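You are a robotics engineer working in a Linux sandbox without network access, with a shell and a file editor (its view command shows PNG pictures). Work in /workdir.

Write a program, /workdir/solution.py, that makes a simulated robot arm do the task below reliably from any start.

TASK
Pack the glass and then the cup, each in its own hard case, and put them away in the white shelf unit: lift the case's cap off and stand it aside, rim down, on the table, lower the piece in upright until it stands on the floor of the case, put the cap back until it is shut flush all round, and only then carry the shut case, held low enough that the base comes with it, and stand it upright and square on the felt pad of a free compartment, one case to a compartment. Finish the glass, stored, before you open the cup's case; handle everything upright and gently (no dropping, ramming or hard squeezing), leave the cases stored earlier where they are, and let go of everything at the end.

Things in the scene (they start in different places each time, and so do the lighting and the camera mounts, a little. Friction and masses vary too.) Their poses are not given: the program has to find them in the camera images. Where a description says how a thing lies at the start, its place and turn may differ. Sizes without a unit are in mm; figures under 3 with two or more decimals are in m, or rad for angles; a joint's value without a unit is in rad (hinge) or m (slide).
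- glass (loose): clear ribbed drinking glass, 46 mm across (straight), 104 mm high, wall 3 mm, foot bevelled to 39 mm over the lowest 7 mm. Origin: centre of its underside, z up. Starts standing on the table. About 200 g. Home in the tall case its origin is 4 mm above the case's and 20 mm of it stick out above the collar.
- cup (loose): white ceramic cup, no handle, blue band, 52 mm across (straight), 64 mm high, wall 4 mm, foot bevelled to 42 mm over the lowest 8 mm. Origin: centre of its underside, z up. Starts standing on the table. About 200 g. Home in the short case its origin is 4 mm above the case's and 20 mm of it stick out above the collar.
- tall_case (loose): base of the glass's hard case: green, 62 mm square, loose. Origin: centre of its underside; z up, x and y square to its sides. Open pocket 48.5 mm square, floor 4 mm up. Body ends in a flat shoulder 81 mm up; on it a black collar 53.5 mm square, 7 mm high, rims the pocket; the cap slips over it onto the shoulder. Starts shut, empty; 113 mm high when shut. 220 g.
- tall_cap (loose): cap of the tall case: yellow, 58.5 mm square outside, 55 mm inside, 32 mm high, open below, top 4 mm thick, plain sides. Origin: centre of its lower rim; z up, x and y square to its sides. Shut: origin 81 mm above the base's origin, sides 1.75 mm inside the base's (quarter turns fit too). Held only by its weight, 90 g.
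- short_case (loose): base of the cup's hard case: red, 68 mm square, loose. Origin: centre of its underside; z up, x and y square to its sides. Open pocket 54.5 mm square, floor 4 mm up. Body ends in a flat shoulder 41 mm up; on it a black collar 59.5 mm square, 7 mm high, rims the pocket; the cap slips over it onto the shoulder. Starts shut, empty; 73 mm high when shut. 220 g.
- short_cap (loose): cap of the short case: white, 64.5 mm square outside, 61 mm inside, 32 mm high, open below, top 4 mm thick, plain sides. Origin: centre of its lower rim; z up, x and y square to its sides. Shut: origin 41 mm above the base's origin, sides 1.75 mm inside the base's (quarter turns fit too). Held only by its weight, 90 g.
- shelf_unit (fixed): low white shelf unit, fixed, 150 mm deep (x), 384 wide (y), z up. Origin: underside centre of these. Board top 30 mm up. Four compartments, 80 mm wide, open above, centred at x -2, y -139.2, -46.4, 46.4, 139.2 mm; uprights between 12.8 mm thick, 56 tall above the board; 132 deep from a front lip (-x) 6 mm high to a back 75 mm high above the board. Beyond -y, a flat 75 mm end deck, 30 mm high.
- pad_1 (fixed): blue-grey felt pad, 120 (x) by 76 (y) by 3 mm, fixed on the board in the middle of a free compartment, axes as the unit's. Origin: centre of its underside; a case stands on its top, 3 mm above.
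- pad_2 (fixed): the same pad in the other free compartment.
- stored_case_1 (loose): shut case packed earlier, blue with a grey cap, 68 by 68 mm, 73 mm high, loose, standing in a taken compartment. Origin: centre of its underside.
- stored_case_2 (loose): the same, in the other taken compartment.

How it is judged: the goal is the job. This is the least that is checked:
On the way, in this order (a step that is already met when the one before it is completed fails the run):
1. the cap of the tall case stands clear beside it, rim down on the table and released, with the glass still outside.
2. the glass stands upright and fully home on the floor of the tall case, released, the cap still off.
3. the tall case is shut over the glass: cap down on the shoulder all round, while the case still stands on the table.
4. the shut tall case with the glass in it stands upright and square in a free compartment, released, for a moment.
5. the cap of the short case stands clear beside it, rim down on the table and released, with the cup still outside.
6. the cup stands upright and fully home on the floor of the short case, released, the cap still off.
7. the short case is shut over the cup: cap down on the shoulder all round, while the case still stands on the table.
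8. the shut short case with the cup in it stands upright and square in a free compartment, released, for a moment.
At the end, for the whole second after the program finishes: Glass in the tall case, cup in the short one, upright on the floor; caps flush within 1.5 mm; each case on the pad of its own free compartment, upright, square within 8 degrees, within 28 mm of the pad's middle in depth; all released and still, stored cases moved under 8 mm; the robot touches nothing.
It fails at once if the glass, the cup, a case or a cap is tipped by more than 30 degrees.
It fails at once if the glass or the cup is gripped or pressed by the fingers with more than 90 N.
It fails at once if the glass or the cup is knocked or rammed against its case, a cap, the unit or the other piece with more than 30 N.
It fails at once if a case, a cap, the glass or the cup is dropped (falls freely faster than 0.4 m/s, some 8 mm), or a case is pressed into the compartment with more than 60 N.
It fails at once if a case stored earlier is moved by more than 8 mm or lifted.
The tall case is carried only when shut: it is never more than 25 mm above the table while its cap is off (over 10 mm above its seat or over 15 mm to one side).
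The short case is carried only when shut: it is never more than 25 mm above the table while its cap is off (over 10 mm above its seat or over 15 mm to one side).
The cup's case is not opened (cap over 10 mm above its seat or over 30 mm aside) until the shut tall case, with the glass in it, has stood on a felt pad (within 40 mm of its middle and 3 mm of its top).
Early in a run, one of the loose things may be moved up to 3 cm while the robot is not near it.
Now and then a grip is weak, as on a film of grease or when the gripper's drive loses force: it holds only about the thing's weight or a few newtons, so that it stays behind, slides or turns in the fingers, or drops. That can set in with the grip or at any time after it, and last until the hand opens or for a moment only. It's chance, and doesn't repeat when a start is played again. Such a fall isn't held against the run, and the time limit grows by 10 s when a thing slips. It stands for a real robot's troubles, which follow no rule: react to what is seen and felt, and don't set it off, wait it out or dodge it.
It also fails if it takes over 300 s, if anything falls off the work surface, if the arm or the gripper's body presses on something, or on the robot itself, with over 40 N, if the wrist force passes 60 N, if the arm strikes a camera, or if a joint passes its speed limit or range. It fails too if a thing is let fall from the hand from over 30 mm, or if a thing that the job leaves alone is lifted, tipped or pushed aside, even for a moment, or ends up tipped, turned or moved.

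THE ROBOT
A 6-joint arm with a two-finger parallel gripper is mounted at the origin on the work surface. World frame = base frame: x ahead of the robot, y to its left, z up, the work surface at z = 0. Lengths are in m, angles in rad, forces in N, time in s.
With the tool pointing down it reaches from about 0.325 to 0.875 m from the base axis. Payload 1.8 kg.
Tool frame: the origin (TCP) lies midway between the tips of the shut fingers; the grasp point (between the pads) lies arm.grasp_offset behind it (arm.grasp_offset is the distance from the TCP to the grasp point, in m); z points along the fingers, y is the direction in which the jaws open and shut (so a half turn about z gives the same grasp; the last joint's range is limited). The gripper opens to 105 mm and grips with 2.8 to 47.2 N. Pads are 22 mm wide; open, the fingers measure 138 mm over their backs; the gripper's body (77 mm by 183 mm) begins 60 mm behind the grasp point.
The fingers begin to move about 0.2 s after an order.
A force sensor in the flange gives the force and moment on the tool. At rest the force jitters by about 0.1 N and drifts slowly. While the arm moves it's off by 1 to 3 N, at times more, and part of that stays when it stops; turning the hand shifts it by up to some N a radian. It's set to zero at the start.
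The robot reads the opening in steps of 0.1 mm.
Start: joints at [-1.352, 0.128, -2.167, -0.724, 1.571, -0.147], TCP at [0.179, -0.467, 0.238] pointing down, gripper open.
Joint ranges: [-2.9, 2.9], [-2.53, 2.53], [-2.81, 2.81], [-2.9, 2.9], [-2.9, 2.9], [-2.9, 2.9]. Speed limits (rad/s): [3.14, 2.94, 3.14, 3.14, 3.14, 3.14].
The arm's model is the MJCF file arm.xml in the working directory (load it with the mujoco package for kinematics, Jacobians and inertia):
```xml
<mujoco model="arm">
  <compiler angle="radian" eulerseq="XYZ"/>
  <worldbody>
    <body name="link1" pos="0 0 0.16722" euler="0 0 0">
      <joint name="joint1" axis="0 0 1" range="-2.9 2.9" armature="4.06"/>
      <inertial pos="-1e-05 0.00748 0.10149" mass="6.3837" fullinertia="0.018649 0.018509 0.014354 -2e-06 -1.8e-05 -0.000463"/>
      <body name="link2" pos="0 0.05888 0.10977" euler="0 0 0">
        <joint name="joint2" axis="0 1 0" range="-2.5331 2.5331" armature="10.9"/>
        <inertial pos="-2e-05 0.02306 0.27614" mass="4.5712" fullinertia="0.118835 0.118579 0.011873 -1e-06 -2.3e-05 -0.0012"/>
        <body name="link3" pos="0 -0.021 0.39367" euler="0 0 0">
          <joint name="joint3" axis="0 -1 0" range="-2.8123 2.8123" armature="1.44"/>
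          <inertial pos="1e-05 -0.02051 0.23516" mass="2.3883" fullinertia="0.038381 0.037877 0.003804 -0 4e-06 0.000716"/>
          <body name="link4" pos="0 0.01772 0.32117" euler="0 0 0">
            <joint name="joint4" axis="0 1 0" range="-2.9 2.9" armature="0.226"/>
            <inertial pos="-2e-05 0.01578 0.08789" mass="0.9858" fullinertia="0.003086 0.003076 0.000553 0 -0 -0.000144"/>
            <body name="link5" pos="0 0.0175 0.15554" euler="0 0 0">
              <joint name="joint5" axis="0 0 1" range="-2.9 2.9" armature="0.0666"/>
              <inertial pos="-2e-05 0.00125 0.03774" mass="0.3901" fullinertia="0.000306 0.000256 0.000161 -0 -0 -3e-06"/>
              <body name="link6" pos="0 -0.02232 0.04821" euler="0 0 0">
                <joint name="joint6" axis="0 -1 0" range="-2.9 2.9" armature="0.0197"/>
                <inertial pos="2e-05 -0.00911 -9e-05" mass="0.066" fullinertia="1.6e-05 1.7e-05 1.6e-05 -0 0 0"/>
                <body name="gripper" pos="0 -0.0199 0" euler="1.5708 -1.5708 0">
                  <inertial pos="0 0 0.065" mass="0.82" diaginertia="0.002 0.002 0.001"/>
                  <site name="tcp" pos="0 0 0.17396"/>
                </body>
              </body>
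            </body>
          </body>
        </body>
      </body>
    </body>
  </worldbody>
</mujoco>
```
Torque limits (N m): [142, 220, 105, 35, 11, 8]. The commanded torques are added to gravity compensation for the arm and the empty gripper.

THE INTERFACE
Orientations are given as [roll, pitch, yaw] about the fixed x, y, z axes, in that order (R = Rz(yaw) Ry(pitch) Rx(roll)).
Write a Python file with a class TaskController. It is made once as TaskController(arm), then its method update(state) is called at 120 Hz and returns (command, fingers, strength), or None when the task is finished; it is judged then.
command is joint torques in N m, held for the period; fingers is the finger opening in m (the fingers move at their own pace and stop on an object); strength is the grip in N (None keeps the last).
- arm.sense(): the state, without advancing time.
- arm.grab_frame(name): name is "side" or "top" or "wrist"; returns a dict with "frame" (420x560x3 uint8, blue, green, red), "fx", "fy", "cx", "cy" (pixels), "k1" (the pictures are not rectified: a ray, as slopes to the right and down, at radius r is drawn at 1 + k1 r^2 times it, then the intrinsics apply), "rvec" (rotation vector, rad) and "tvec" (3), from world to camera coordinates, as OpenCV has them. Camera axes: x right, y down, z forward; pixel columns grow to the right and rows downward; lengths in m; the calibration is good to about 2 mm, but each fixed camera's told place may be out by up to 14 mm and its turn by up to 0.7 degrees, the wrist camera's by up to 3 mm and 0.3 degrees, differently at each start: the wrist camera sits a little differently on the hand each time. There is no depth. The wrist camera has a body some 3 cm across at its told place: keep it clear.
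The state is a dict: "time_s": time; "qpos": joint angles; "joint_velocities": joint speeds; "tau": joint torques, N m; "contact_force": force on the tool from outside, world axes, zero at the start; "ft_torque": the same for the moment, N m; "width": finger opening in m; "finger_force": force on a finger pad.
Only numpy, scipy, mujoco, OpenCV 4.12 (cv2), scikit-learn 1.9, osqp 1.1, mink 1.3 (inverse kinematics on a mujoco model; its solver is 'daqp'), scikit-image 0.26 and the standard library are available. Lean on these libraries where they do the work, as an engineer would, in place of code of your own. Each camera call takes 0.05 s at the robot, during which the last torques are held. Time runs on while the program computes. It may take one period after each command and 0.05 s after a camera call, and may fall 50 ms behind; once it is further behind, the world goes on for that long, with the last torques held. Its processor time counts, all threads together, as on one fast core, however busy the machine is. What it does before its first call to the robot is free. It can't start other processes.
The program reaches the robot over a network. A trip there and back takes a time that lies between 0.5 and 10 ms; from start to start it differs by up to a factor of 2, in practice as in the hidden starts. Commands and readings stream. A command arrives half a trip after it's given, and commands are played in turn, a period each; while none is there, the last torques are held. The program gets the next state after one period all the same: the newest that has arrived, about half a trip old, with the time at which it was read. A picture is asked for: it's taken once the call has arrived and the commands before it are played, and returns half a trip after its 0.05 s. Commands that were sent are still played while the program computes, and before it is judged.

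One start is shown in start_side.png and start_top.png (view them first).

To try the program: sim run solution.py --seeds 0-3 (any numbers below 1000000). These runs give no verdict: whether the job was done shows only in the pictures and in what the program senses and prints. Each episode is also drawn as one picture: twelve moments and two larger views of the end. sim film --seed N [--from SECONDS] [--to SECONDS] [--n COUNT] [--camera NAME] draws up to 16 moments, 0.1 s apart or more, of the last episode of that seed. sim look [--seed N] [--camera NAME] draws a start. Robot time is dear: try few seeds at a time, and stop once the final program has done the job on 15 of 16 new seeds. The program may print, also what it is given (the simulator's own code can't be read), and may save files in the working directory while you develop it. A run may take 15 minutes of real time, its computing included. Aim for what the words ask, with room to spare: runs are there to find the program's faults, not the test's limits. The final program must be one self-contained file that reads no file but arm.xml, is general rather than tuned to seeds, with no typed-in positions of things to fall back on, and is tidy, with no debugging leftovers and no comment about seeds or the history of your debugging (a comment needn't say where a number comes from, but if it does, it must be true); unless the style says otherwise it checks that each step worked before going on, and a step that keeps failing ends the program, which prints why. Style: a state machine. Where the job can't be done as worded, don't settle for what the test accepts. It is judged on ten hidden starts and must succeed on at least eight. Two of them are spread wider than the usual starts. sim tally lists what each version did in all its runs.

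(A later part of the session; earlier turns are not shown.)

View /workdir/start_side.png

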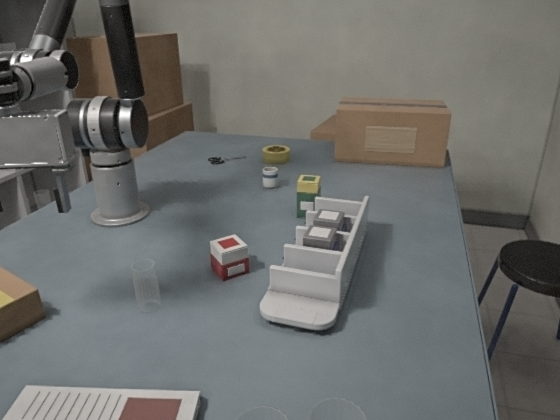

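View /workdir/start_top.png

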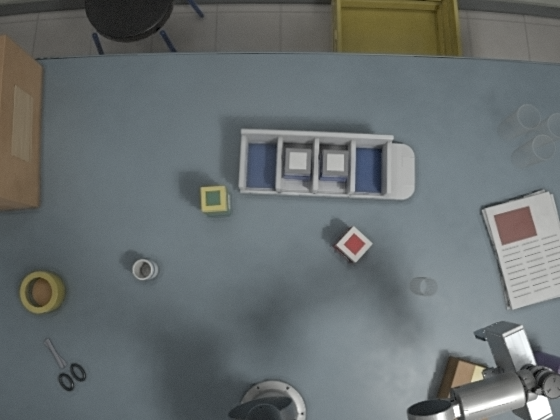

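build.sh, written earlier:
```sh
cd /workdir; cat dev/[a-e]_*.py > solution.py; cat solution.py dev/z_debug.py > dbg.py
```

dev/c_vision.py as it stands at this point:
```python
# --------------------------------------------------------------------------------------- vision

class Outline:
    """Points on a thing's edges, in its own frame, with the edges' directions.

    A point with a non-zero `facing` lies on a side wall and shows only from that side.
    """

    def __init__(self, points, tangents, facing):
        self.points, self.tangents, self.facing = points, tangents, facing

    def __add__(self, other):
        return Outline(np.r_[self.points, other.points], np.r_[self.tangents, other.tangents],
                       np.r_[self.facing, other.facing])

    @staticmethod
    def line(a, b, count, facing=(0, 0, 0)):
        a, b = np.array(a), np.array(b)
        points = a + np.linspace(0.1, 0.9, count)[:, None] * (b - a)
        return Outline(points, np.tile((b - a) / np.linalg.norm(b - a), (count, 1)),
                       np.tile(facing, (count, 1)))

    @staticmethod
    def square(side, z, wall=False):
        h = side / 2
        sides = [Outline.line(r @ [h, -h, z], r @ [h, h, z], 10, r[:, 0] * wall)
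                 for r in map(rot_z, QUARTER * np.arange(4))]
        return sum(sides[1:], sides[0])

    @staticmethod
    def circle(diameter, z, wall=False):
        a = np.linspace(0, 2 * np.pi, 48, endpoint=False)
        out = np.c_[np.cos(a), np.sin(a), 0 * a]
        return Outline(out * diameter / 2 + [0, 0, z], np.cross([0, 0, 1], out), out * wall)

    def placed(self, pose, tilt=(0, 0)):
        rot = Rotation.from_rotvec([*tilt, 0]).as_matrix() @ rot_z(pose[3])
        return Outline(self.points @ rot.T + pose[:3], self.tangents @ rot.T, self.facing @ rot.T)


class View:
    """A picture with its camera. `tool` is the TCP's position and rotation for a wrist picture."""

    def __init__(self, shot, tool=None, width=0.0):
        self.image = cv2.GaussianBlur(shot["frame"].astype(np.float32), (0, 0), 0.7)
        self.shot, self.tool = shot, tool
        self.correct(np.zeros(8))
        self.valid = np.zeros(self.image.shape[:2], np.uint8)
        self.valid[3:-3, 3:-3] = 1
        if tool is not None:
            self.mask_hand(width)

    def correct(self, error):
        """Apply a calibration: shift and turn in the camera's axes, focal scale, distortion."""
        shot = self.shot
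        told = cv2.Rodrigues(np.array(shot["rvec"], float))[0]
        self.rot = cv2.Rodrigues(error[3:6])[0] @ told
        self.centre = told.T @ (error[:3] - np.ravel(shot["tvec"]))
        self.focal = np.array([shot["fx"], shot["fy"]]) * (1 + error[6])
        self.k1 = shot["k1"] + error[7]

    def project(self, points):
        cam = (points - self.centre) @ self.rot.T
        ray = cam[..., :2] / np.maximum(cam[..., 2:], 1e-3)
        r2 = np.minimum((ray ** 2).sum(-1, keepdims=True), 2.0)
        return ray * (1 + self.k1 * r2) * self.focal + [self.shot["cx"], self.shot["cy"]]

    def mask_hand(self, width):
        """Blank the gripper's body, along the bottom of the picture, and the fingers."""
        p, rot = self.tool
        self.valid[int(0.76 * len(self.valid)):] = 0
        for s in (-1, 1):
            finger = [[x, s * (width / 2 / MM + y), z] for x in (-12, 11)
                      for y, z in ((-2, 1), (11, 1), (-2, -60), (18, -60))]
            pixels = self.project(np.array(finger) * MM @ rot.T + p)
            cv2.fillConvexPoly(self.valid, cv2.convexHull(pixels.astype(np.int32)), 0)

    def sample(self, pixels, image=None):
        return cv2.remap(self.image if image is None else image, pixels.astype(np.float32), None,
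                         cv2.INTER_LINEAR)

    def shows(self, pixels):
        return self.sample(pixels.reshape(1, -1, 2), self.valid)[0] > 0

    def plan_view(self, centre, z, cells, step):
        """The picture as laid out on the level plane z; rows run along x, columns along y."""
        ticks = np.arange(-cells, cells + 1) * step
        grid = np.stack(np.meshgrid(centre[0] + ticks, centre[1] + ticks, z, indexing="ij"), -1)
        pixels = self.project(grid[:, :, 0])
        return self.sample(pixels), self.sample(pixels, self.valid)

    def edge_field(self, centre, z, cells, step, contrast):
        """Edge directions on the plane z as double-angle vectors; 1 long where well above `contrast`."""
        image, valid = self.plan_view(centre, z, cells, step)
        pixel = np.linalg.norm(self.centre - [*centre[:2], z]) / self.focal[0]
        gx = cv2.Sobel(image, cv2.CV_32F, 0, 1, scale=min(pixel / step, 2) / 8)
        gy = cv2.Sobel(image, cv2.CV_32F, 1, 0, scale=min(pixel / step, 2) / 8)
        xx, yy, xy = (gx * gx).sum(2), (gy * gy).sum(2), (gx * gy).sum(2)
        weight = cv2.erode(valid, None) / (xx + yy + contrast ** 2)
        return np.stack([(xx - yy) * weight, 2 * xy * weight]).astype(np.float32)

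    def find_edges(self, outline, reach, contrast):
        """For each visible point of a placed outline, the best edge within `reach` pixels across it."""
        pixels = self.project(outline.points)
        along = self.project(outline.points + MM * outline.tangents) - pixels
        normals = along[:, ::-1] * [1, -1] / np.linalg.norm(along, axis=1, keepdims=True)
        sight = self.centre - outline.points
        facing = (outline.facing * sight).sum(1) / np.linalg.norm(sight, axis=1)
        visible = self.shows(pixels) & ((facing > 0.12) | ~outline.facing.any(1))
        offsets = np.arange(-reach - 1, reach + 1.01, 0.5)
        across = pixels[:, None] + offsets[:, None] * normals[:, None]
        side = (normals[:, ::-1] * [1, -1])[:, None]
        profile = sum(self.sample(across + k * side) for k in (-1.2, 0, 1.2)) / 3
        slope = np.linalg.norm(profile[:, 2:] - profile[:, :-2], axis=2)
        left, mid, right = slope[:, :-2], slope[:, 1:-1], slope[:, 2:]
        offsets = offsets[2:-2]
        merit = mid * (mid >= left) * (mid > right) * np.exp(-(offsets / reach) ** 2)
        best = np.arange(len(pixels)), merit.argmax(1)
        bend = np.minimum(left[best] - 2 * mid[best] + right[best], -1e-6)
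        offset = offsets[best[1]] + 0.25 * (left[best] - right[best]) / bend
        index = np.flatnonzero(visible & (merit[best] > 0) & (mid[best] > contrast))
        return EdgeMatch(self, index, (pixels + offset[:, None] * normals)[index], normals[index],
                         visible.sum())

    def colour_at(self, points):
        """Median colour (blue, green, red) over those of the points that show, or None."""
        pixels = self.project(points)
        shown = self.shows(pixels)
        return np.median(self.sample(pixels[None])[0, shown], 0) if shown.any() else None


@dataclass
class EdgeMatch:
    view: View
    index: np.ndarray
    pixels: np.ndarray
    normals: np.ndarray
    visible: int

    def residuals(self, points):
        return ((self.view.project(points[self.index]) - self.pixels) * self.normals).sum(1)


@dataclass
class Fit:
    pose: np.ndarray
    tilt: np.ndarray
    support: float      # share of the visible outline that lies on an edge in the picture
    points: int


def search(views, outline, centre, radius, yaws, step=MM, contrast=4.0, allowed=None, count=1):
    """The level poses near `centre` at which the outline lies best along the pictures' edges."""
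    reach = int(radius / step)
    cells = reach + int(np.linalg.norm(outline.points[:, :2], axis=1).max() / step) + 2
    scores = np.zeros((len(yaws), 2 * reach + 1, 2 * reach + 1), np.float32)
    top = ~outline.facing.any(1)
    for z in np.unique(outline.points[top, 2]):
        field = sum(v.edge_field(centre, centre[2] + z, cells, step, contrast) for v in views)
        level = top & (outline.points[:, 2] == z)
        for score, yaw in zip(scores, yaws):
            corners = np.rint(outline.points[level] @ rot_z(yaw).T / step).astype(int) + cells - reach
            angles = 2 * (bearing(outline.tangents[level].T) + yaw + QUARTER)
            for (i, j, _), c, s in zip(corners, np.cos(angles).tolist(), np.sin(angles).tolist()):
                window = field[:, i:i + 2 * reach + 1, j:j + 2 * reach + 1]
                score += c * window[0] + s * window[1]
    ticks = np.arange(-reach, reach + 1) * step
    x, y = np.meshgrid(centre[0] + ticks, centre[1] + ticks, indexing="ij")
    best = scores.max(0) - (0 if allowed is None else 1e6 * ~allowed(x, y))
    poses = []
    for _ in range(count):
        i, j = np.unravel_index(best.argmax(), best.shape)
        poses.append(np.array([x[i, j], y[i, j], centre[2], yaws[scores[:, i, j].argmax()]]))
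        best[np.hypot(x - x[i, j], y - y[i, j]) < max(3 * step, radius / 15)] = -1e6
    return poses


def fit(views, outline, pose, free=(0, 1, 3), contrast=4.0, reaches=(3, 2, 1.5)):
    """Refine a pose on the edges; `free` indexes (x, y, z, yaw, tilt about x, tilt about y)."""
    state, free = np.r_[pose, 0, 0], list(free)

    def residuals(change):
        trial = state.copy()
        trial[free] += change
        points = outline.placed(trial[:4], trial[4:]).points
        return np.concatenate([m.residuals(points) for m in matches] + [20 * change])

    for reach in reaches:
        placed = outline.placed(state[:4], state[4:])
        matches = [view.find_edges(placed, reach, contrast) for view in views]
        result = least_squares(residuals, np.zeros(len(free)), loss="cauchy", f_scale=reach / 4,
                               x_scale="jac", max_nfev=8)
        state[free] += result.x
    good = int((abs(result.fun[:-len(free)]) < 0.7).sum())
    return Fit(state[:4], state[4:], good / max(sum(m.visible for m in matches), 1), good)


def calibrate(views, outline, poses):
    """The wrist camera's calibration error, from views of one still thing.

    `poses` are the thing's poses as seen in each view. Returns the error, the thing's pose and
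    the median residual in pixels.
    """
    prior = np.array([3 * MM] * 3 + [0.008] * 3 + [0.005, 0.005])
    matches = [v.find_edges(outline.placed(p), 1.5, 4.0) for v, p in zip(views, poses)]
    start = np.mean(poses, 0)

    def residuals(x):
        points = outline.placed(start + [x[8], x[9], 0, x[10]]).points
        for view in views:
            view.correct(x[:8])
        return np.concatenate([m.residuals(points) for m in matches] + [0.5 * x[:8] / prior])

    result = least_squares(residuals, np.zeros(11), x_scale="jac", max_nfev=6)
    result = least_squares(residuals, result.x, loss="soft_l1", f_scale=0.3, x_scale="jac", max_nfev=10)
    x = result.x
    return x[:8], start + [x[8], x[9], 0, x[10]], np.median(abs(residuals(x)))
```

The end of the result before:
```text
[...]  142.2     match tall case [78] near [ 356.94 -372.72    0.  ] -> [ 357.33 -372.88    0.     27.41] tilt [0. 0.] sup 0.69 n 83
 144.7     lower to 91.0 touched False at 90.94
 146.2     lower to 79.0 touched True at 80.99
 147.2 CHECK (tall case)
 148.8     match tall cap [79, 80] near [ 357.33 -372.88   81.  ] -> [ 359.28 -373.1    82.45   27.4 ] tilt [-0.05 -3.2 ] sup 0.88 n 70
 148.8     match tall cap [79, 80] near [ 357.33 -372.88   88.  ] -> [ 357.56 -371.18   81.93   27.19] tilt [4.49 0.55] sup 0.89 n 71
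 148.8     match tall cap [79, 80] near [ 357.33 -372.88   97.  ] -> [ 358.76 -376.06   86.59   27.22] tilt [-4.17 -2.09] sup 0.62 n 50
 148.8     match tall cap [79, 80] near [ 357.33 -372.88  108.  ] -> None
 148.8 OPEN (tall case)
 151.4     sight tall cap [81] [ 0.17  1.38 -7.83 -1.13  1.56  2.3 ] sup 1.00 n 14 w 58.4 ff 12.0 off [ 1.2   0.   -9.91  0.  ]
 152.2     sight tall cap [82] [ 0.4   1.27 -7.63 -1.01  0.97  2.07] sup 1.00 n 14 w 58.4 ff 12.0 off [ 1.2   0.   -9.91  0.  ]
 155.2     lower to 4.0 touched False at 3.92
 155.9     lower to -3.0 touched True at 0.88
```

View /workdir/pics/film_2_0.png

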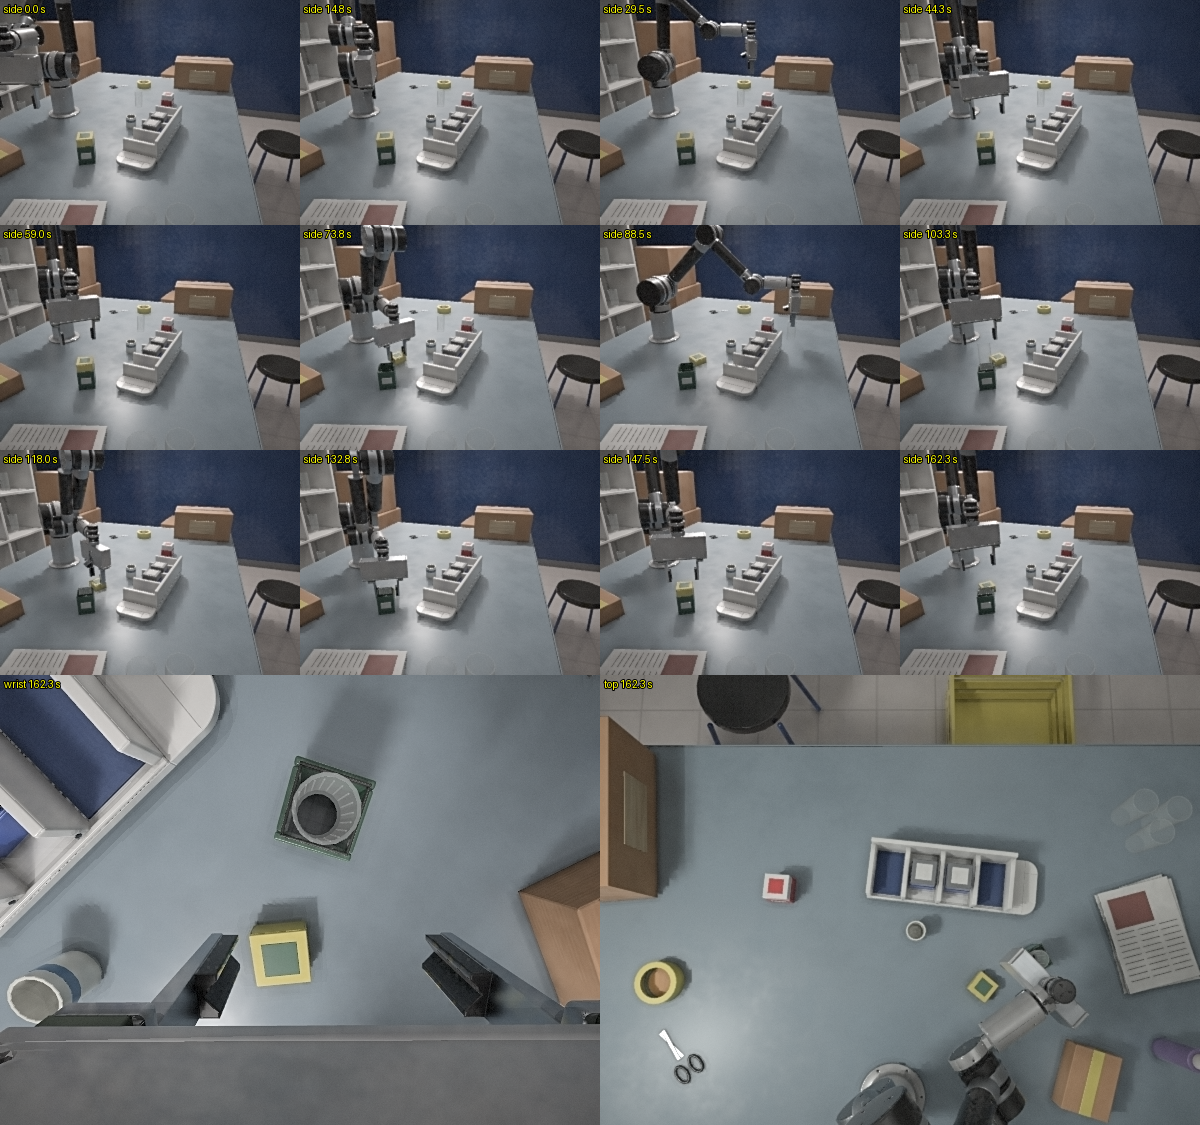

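```bash
cd /workdir; cat >> dev/lib.py <<'E'
KITS={}
def things():
    import os;os.chdir('/workdir');t=TaskController(None);return t,{x.name:x for k in t.kits for x in k.things}
def crop(v,outline,pose,size=420,r=None,tilt=(0,0),gain=1,draw=True):
    o=outline.placed(pose,tilt);u=v.project(o.points);c=u.mean(0);r=r or abs(u-c).max()*1.35;k=size/(2*r)
    A=np.array([[k,0,size/2-k*c[0]],[0,k,size/2-k*c[1]]]);im=cv2.warpAffine(v.shot['frame'],A,(size,size),flags=cv2.INTER_CUBIC)
    im=np.clip(im*float(gain),0,255).astype(np.uint8)
    if draw:
        for p,ok in zip(u,v.shows(u)): cv2.circle(im,tuple(np.rint((A@[*p,1])*16).astype(int).tolist()),20,(255,0,255) if ok else (0,0,0),-1,cv2.LINE_AA,4)
    return im
E
python - <<'E'
exec(open('dev/lib.py').read())
L,F,M=load('460.883');T,th=things();print(F[50]['cal']*1e3)
c=th['tall cap'];p=np.array([.3595,-.3752,.081,.448])
ims=[crop(view(F[i]),c.outline,p,draw=False) for i in (1,2,3,4,5,42,43,44)]
ims+=[crop(view(F[i]),th['tall case'].outline,F[i+2]['poses']['tall case'],gain=1.6,draw=False) for i in (52,53,58,65,66,78)]
ims+=[crop(view(F[i]),th['glass'].outline,F[i]['poses']['glass']) for i in (55,56)]
sheet(ims,4)
E
```

View /workdir/m.png

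```text
[-2.4  -2.37 -5.57  3.99 -8.09 -2.08 15.78 -2.29]
```

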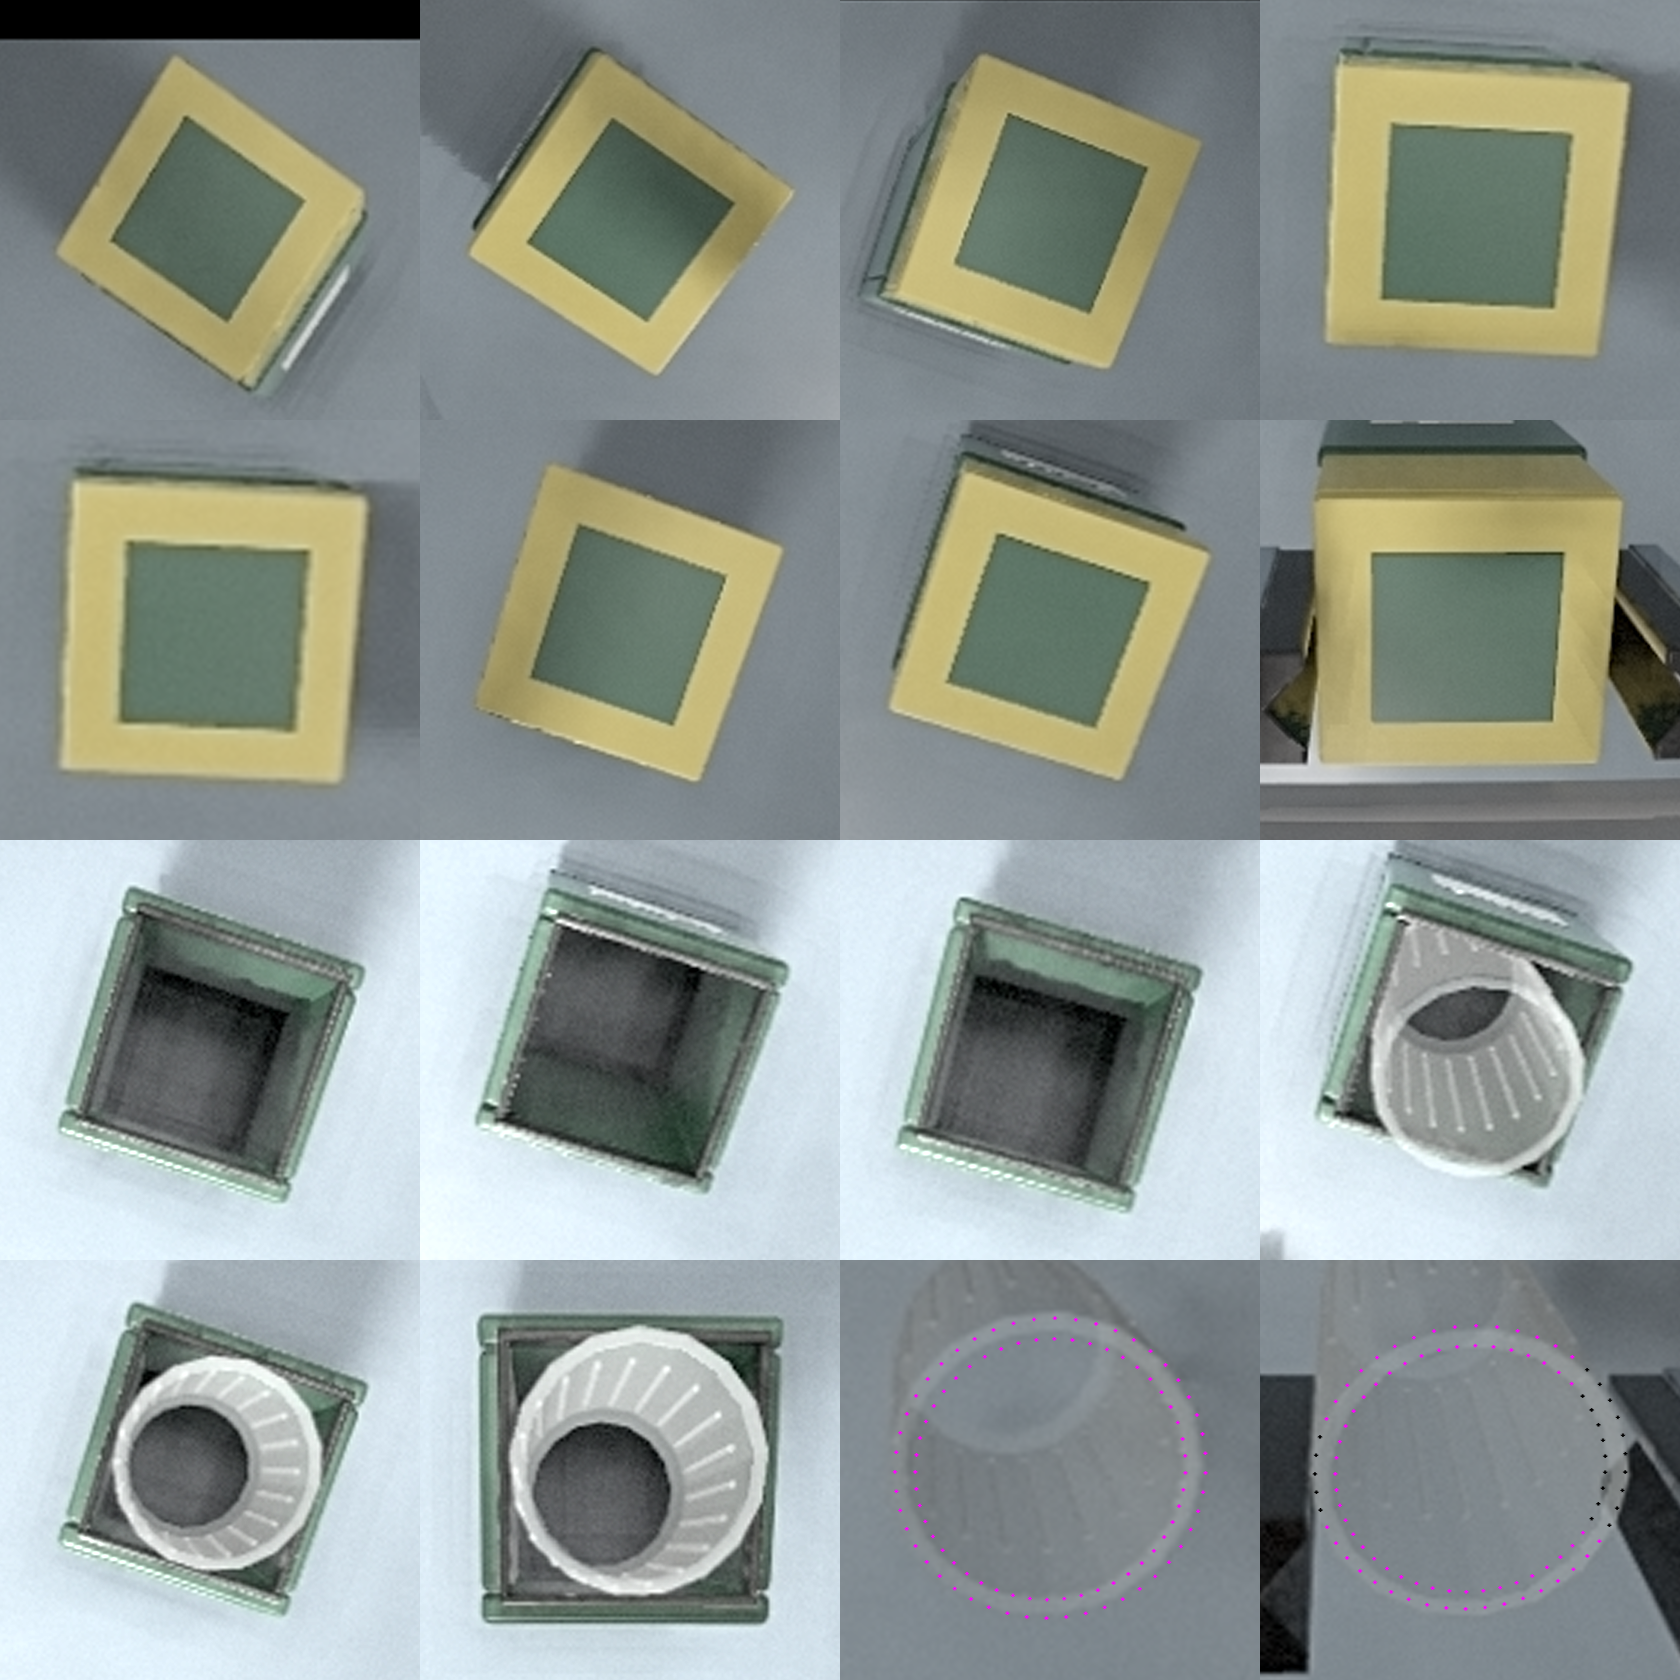

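```bash
cd /workdir; python - <<'E'
s=open('dev/c_vision.py').read()
s=s.replace("""    A point with a non-zero `facing` lies on a side wall and shows only from that side.
""","""    A point with a non-zero `facing` is on the silhouette only when seen from that side: a wall's
    lower edge from outside the wall, its upper edge from behind it.
""")
s=s.replace("def square(side, z, wall=False)","def square(side, z, facing=0)").replace("r[:, 0] * wall)","r[:, 0] * facing)")
s=s.replace("def circle(diameter, z, wall=False)","def circle(diameter, z)").replace("out * wall)","0 * out)")
s=s.replace("""        sight = self.centre - outline.points
        facing = (outline.facing * sight).sum(1) / np.linalg.norm(sight, axis=1)
        visible = self.shows(pixels) & ((facing > 0.12) | ~outline.facing.any(1))
""","""        visible = self.shows(pixels) & ((outline.facing * (self.centre - outline.points)).sum(1) >= 0)
""")
s=s.replace("top = ~outline.facing.any(1)","top = (outline.facing * outline.points).sum(1) <= 0")
open('dev/c_vision.py','w').write(s)
E
sh dev/build.sh; python - <<'E'
exec(open('dev/lib.py').read())
L,F,M=load('460.883');T,th=things()
idx=[1,2,3,4,5,18,19,20,21,22,23,42,43];V=[view(F[i],np.zeros(8)) for i in idx]
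lab=Outline.square(.0585*.62,.032);sil=Outline.square(.0585,.032,-1)+Outline.square(.0585,0,1)
p0=np.array([.3595,-.3752,.081,.448]);ms=[];ms2=[];VV=[]
for v in V:
    if v.shows(v.project(lab.placed(p0).points)).mean()<.8: continue
    f=fit([v],lab,search([v],lab+sil,p0,.01,[.448])[0]);g=fit([v],sil,f.pose);print(f.pose*1e3,f.support,(g.pose-f.pose)*1e3,g.support)
    ms.append(v.find_edges(lab.placed(f.pose),1.5,4));ms2.append(v.find_edges(sil.placed(g.pose),1.5,4));VV.append(v)
for pr in (.05,1e-5):
  def res(x):
    for v in VV:v.correct(x[:8])
    a=Outline.square(.0585*.62+x[11],.032+x[12]).placed(p0+[x[8]+x[13],x[9]+x[14],0,x[10]]).points
    b=(Outline.square(.0585+x[15],.032,-1)+Outline.square(.0585+x[15],0,1)).placed(p0+[x[8],x[9],0,x[10]]).points
    return np.concatenate([m.residuals(a) for m in ms]+[m.residuals(b) for m in ms2]+[x[6:8]/pr])
  r=least_squares(res,np.zeros(16),loss='soft_l1',f_scale=.2,x_scale='jac');print(r.x*1e3,np.median(abs(r.fun)));print(np.sqrt(np.diag(np.linalg.inv(r.jac.T@r.jac)))*.15e3)
E
```

```text
[ 361.36 -373.81   81.    447.93] 1.0 [0.25 0.71 0.   1.14] 0.75
[ 360.67 -373.16   81.    447.22] 1.0 [0.46 0.02 0.   3.46] 0.675
[ 359.07 -374.57   81.    446.49] 1.0 [ 0.06  0.9   0.   -3.04] 0.9
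[ 359.18 -376.4    81.    451.12] 0.925 [ 0.13  0.55  0.   -0.07] 0.875
[ 358.81 -376.07   81.    450.64] 1.0 [ 0.08  0.54  0.   -4.13] 0.9
[ 358.71 -374.15   81.    448.17] 1.0 [ 0.34  0.51  0.   -2.38] 1.0
[ 359.1  -374.28   81.    449.32] 1.0 [0.16 0.71 0.   3.  ] 0.725
[ 358.63 -374.02   81.    448.34] 1.0 [0.38 0.   0.   1.27] 1.0
[-1.21 -0.99 -0.52 -2.65 -3.64 -3.24  1.15  0.15  0.87  0.47 -1.62  0.12  1.57  0.03 -0.24 -0.5 ] 0.09277043302755764
[0.05 0.06 0.2  0.27 0.22 0.19 0.84 0.88 0.02 0.02 0.48 0.02 0.08 0.02 0.02 0.03]
[-1.17 -1.04 -0.29 -2.43 -3.5  -3.27  0.   -0.    0.86  0.46 -1.65  0.12  1.56  0.03 -0.24 -0.5 ] 0.09805539264969629
[0.05 0.05 0.07 0.21 0.2  0.18 0.   0.   0.02 0.02 0.48 0.02 0.08 0.02 0.02 0.03]
```

```bash
cd /workdir; python - <<'E'
exec(open('dev/lib.py').read())
L,F,M=load('460.883');T,th=things()
cal=np.array([-1.17,-1.04,-.29,-2.43,-3.5,-3.27,0,0])*1e-3
V=lambda *ii:[view(F[i],cal) for i in ii]
def show(n,f): print(n,f.pose*[1e3,1e3,1e3,57.3],f.tilt*57.3,round(f.support,2),f.points)
for n,ii,p in (('glass',(65,66),[.357,-.372,.004,0]),('glass',(72,73),[.357,-.372,.004,0]),('glass',(54,55),[.393,.23,0,0]),('cup',(61,62),[.431,-.062,0,0]),('cup',(36,37,38,39,40,41),[.431,-.062,0,0])):
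    v=V(*ii);o=th[n].outline;show(n,fit(v,o,search(v,o,np.array(p),.005,[0],contrast=2)[0],(0,1,2),th[n].contrast))
lab=Outline.square(.0364,.03356)
for ii,p in (((42,43),F[44]['poses']['tall cap']),((50,51),F[52]['poses']['tall cap']),((67,68),F[52]['poses']['tall cap']),((79,80),F[81]['poses']['tall cap'])):
    v=V(*ii);show('cap',fit(v,lab,search(v,lab,p,.005,QUARTER_TURN)[0],range(6)))
for i in (44,48,49,69,70,71,76,77,78,81,82):
    v=V(i);p=F[i]['poses']['tall cap'];f=fit(v,lab,p,range(6),reaches=(6,3,2));t,R=F[i]['tool'];y=bearing(R[:,0]);print(i,(f.pose[:3]-t)@rot_z(y)*1e3,(f.pose[3]-y)*57.3,f.tilt*57.3,f.support)
for ii,p in (((52,),[.361,-.374,0,.46]),((53,),[.361,-.374,0,.46]),((58,),[.361,-.374,0,.46]),((72,),[.357,-.372,0,.477]),((73,),[.357,-.372,0,.477]),((78,),[.357,-.372,0,.477])):
    v=V(*ii);print(ii,(v[0].centre-p[:3])@rot_z(p[3])*1e3)
    for sd in (.062,.0615):
        o=Outline.square(sd,.080);show('  base',fit(v,o,search(v,o,np.array(p),.004,[p[3]])[0]))
ims=[]
for i in (39,40,41,36,37,38):
    v=V(i)[0];im=v.shot['frame'].copy();S=Shelf(view(F[0])) if i==39 else S
    if i==39: print(S.pose*1e3,S.free,S.refine(V(36,37,38,39,40,41)),S.pose*1e3)
    for p in v.project(S.outline.placed(S.pose).points): cv2.circle(im,tuple(np.rint(p*16).astype(int).tolist()),12,(255,0,255),-1,cv2.LINE_AA,4)
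    ims.append(im)
sheet(ims)
E
```

View /workdir/m.png

```text
glass [ 357.13 -371.67    4.37    0.  ] [0. 0.] 0.9 173
glass [ 357.16 -371.68    4.24    0.  ] [0. 0.] 0.91 175
glass [392.75 230.77   0.88   0.  ] [0. 0.] 0.79 152
cup [433.41 -59.57  -3.09   0.  ] [0. 0.] 0.85 103
cup [432.65 -62.95   0.37   0.  ] [0. 0.] 0.95 273
cap [ 360.32 -374.85   80.99   25.58] [0.26 0.13] 1.0 80
cap [ 315.18 -200.17   -0.62   57.38] [1.96 1.89] 1.0 80
cap [ 315.54 -201.21    0.01   57.46] [0.05 1.66] 1.0 80
cap [ 357.36 -372.23   80.9    27.06] [1.52 0.03] 1.0 80
44 [ -0.93  -0.12 -11.18] -0.02012077765575657 [0.25 0.4 ] 1.0
48 [ -0.97  -0.06 -11.24] -0.239927962393598 [0.32 0.41] 1.0
49 [ -0.89  -0.15 -11.19] -0.1938740303643153 [0.21 0.52] 1.0
69 [-1.15  0.02 -9.77] -0.3567295133799588 [-0.63  0.5 ] 1.0
70 [-1.13  0.   -9.79] -0.36877116863401427 [-0.62  0.52] 1.0
71 [-0.85  0.24 -9.53] -0.27296637591269973 [ 0.67 -0.06] 1.0
76 [-0.33 -0.01 -9.6 ] -0.2330458790130866 [-0.09  0.04] 1.0
77 [-0.39 -0.02 -9.65] -0.21595417093345282 [-0.08  0.11] 1.0
78 [-0.34 -0.02 -9.65] -0.22578319093230823 [-0.11  0.07] 1.0
81 [  1.68  -0.07 -10.53] 0.055537640360729695 [0.2  0.28] 1.0
82 [  1.7   -0.06 -10.52] 0.07369221334029438 [0.15 0.33] 1.0
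(52,) [ 12.66  15.55 312.2 ]
  base [ 362.36 -373.71    0.     26.09] [0. 0.] 0.72 29
  base [ 363.18 -375.3     0.     26.03] [0. 0.] 0.75 30
(53,) [ 32.17 -46.41 312.33]
  base [ 362.46 -373.7     0.     26.19] [0. 0.] 0.85 34
  base [ 362.56 -373.87    0.     26.31] [0. 0.] 0.85 34
(58,) [ 15.43  18.96 338.13]
  base [ 362.42 -373.71    0.     26.11] [0. 0.] 0.82 33
  base [ 363.25 -375.31    0.     26.04] [0. 0.] 0.75 30
(72,) [ 18.69  10.62 312.43]
  base [ 356.58 -372.39    0.     27.19] [0. 0.] 0.92 37
  base [ 356.71 -372.54    0.     27.14] [0. 0.] 0.85 34
(73,) [ 15.01 -54.07 312.29]
  base [ 357.75 -374.51    0.     27.27] [0. 0.] 0.92 37
  base [ 356.7  -372.49    0.     26.98] [0. 0.] 0.82 33
(78,) [ 17.88  14.33 280.29]
  base [ 356.69 -372.5     0.     26.99] [0. 0.] 0.88 35
  base [ 356.77 -372.5     0.     27.14] [0. 0.] 0.95 38
[ 586.34 -129.29    0.   -124.49] [0, 3] 0.6152597402597403 [ 578.04 -130.36    0.   -115.2 ]
```

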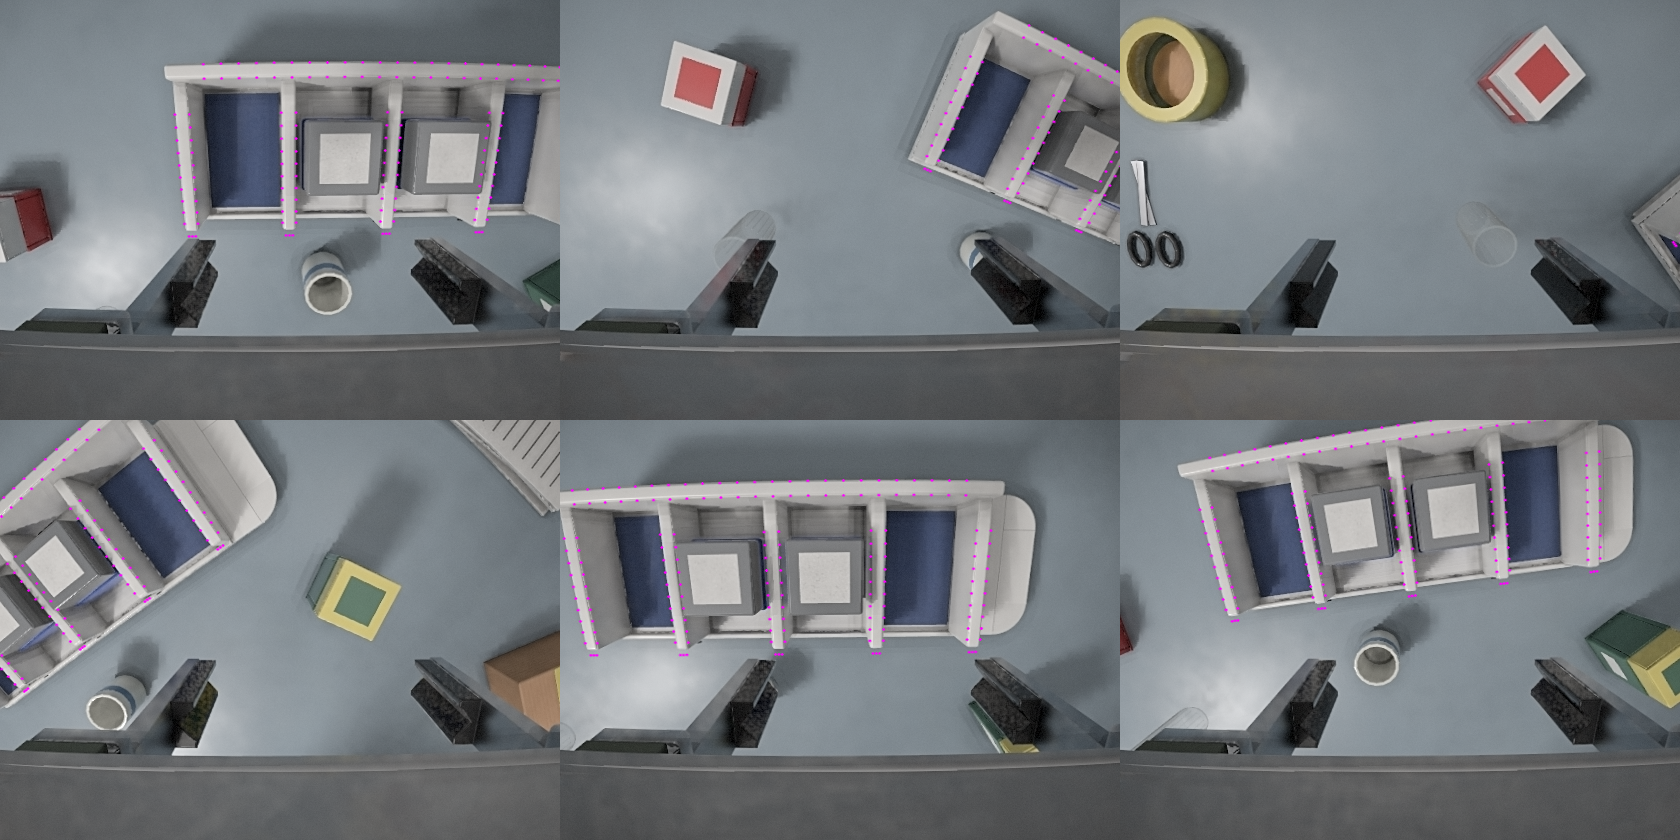

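```bash
cd /workdir; python - <<'E'
exec(open('dev/lib.py').read())
L,F,M=load('460.883');T,th=things()
cal=np.array([-1.17,-1.04,-.29,-2.43,-3.5,-3.27,0,0])*1e-3
V=lambda *ii:[view(F[i],cal) for i in ii]
def plan(v,p,z,hx,hy,st):
    X,Y=np.meshgrid(np.arange(-hx,hx,st),np.arange(-hy,hy,st),indexing='ij');P=np.stack([X,Y,0*X+z],-1)@rot_z(p[3]).T+[p[0],p[1],0]
    return cv2.remap(v.shot['frame'],v.project(P).astype(np.float32),None,cv2.INTER_CUBIC)
ims=[]
for i,p in ((52,[.3624,-.3737,0,.456]),(53,[.3624,-.3737,0,.456]),(58,[.3624,-.3737,0,.456]),(72,[.3567,-.3725,0,.473]),(73,[.3567,-.3725,0,.473]),(78,[.3567,-.3725,0,.473])):
    im=plan(V(i)[0],p,.080,.04,.04,.08/550);im=np.clip(im*1.5,0,255).astype(np.uint8)
    for s in (-31,31):
        a=int(275+s*550/80)
        for b in (0,520): cv2.line(im,(a,b),(a,b+30),(0,0,255));cv2.line(im,(b,a),(b+30,a),(0,0,255))
    ims.append(im)
sheet(ims)
p=[.578,-.13036,0,-.1152];ims=[]
for z in (.033,.086,.105):
    r=[]
    for i in (37,39):
        im=plan(V(i)[0],p,z,.1,.21,.0005)
        for x in (-75,-62,58,64,75): cv2.line(im,(0,200+2*x),(840,200+2*x),(0,0,255))
        for y in UPRIGHT_Y:
            for d in (-6.4,6.4): a=int(round(420+2*(y*1e3+d)));cv2.line(im,(a,150),(a,250),(0,200,0))
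        ims.append(im)
sheet(ims,2,'p.png')
E
```

View /workdir/m.png

View /workdir/p.png

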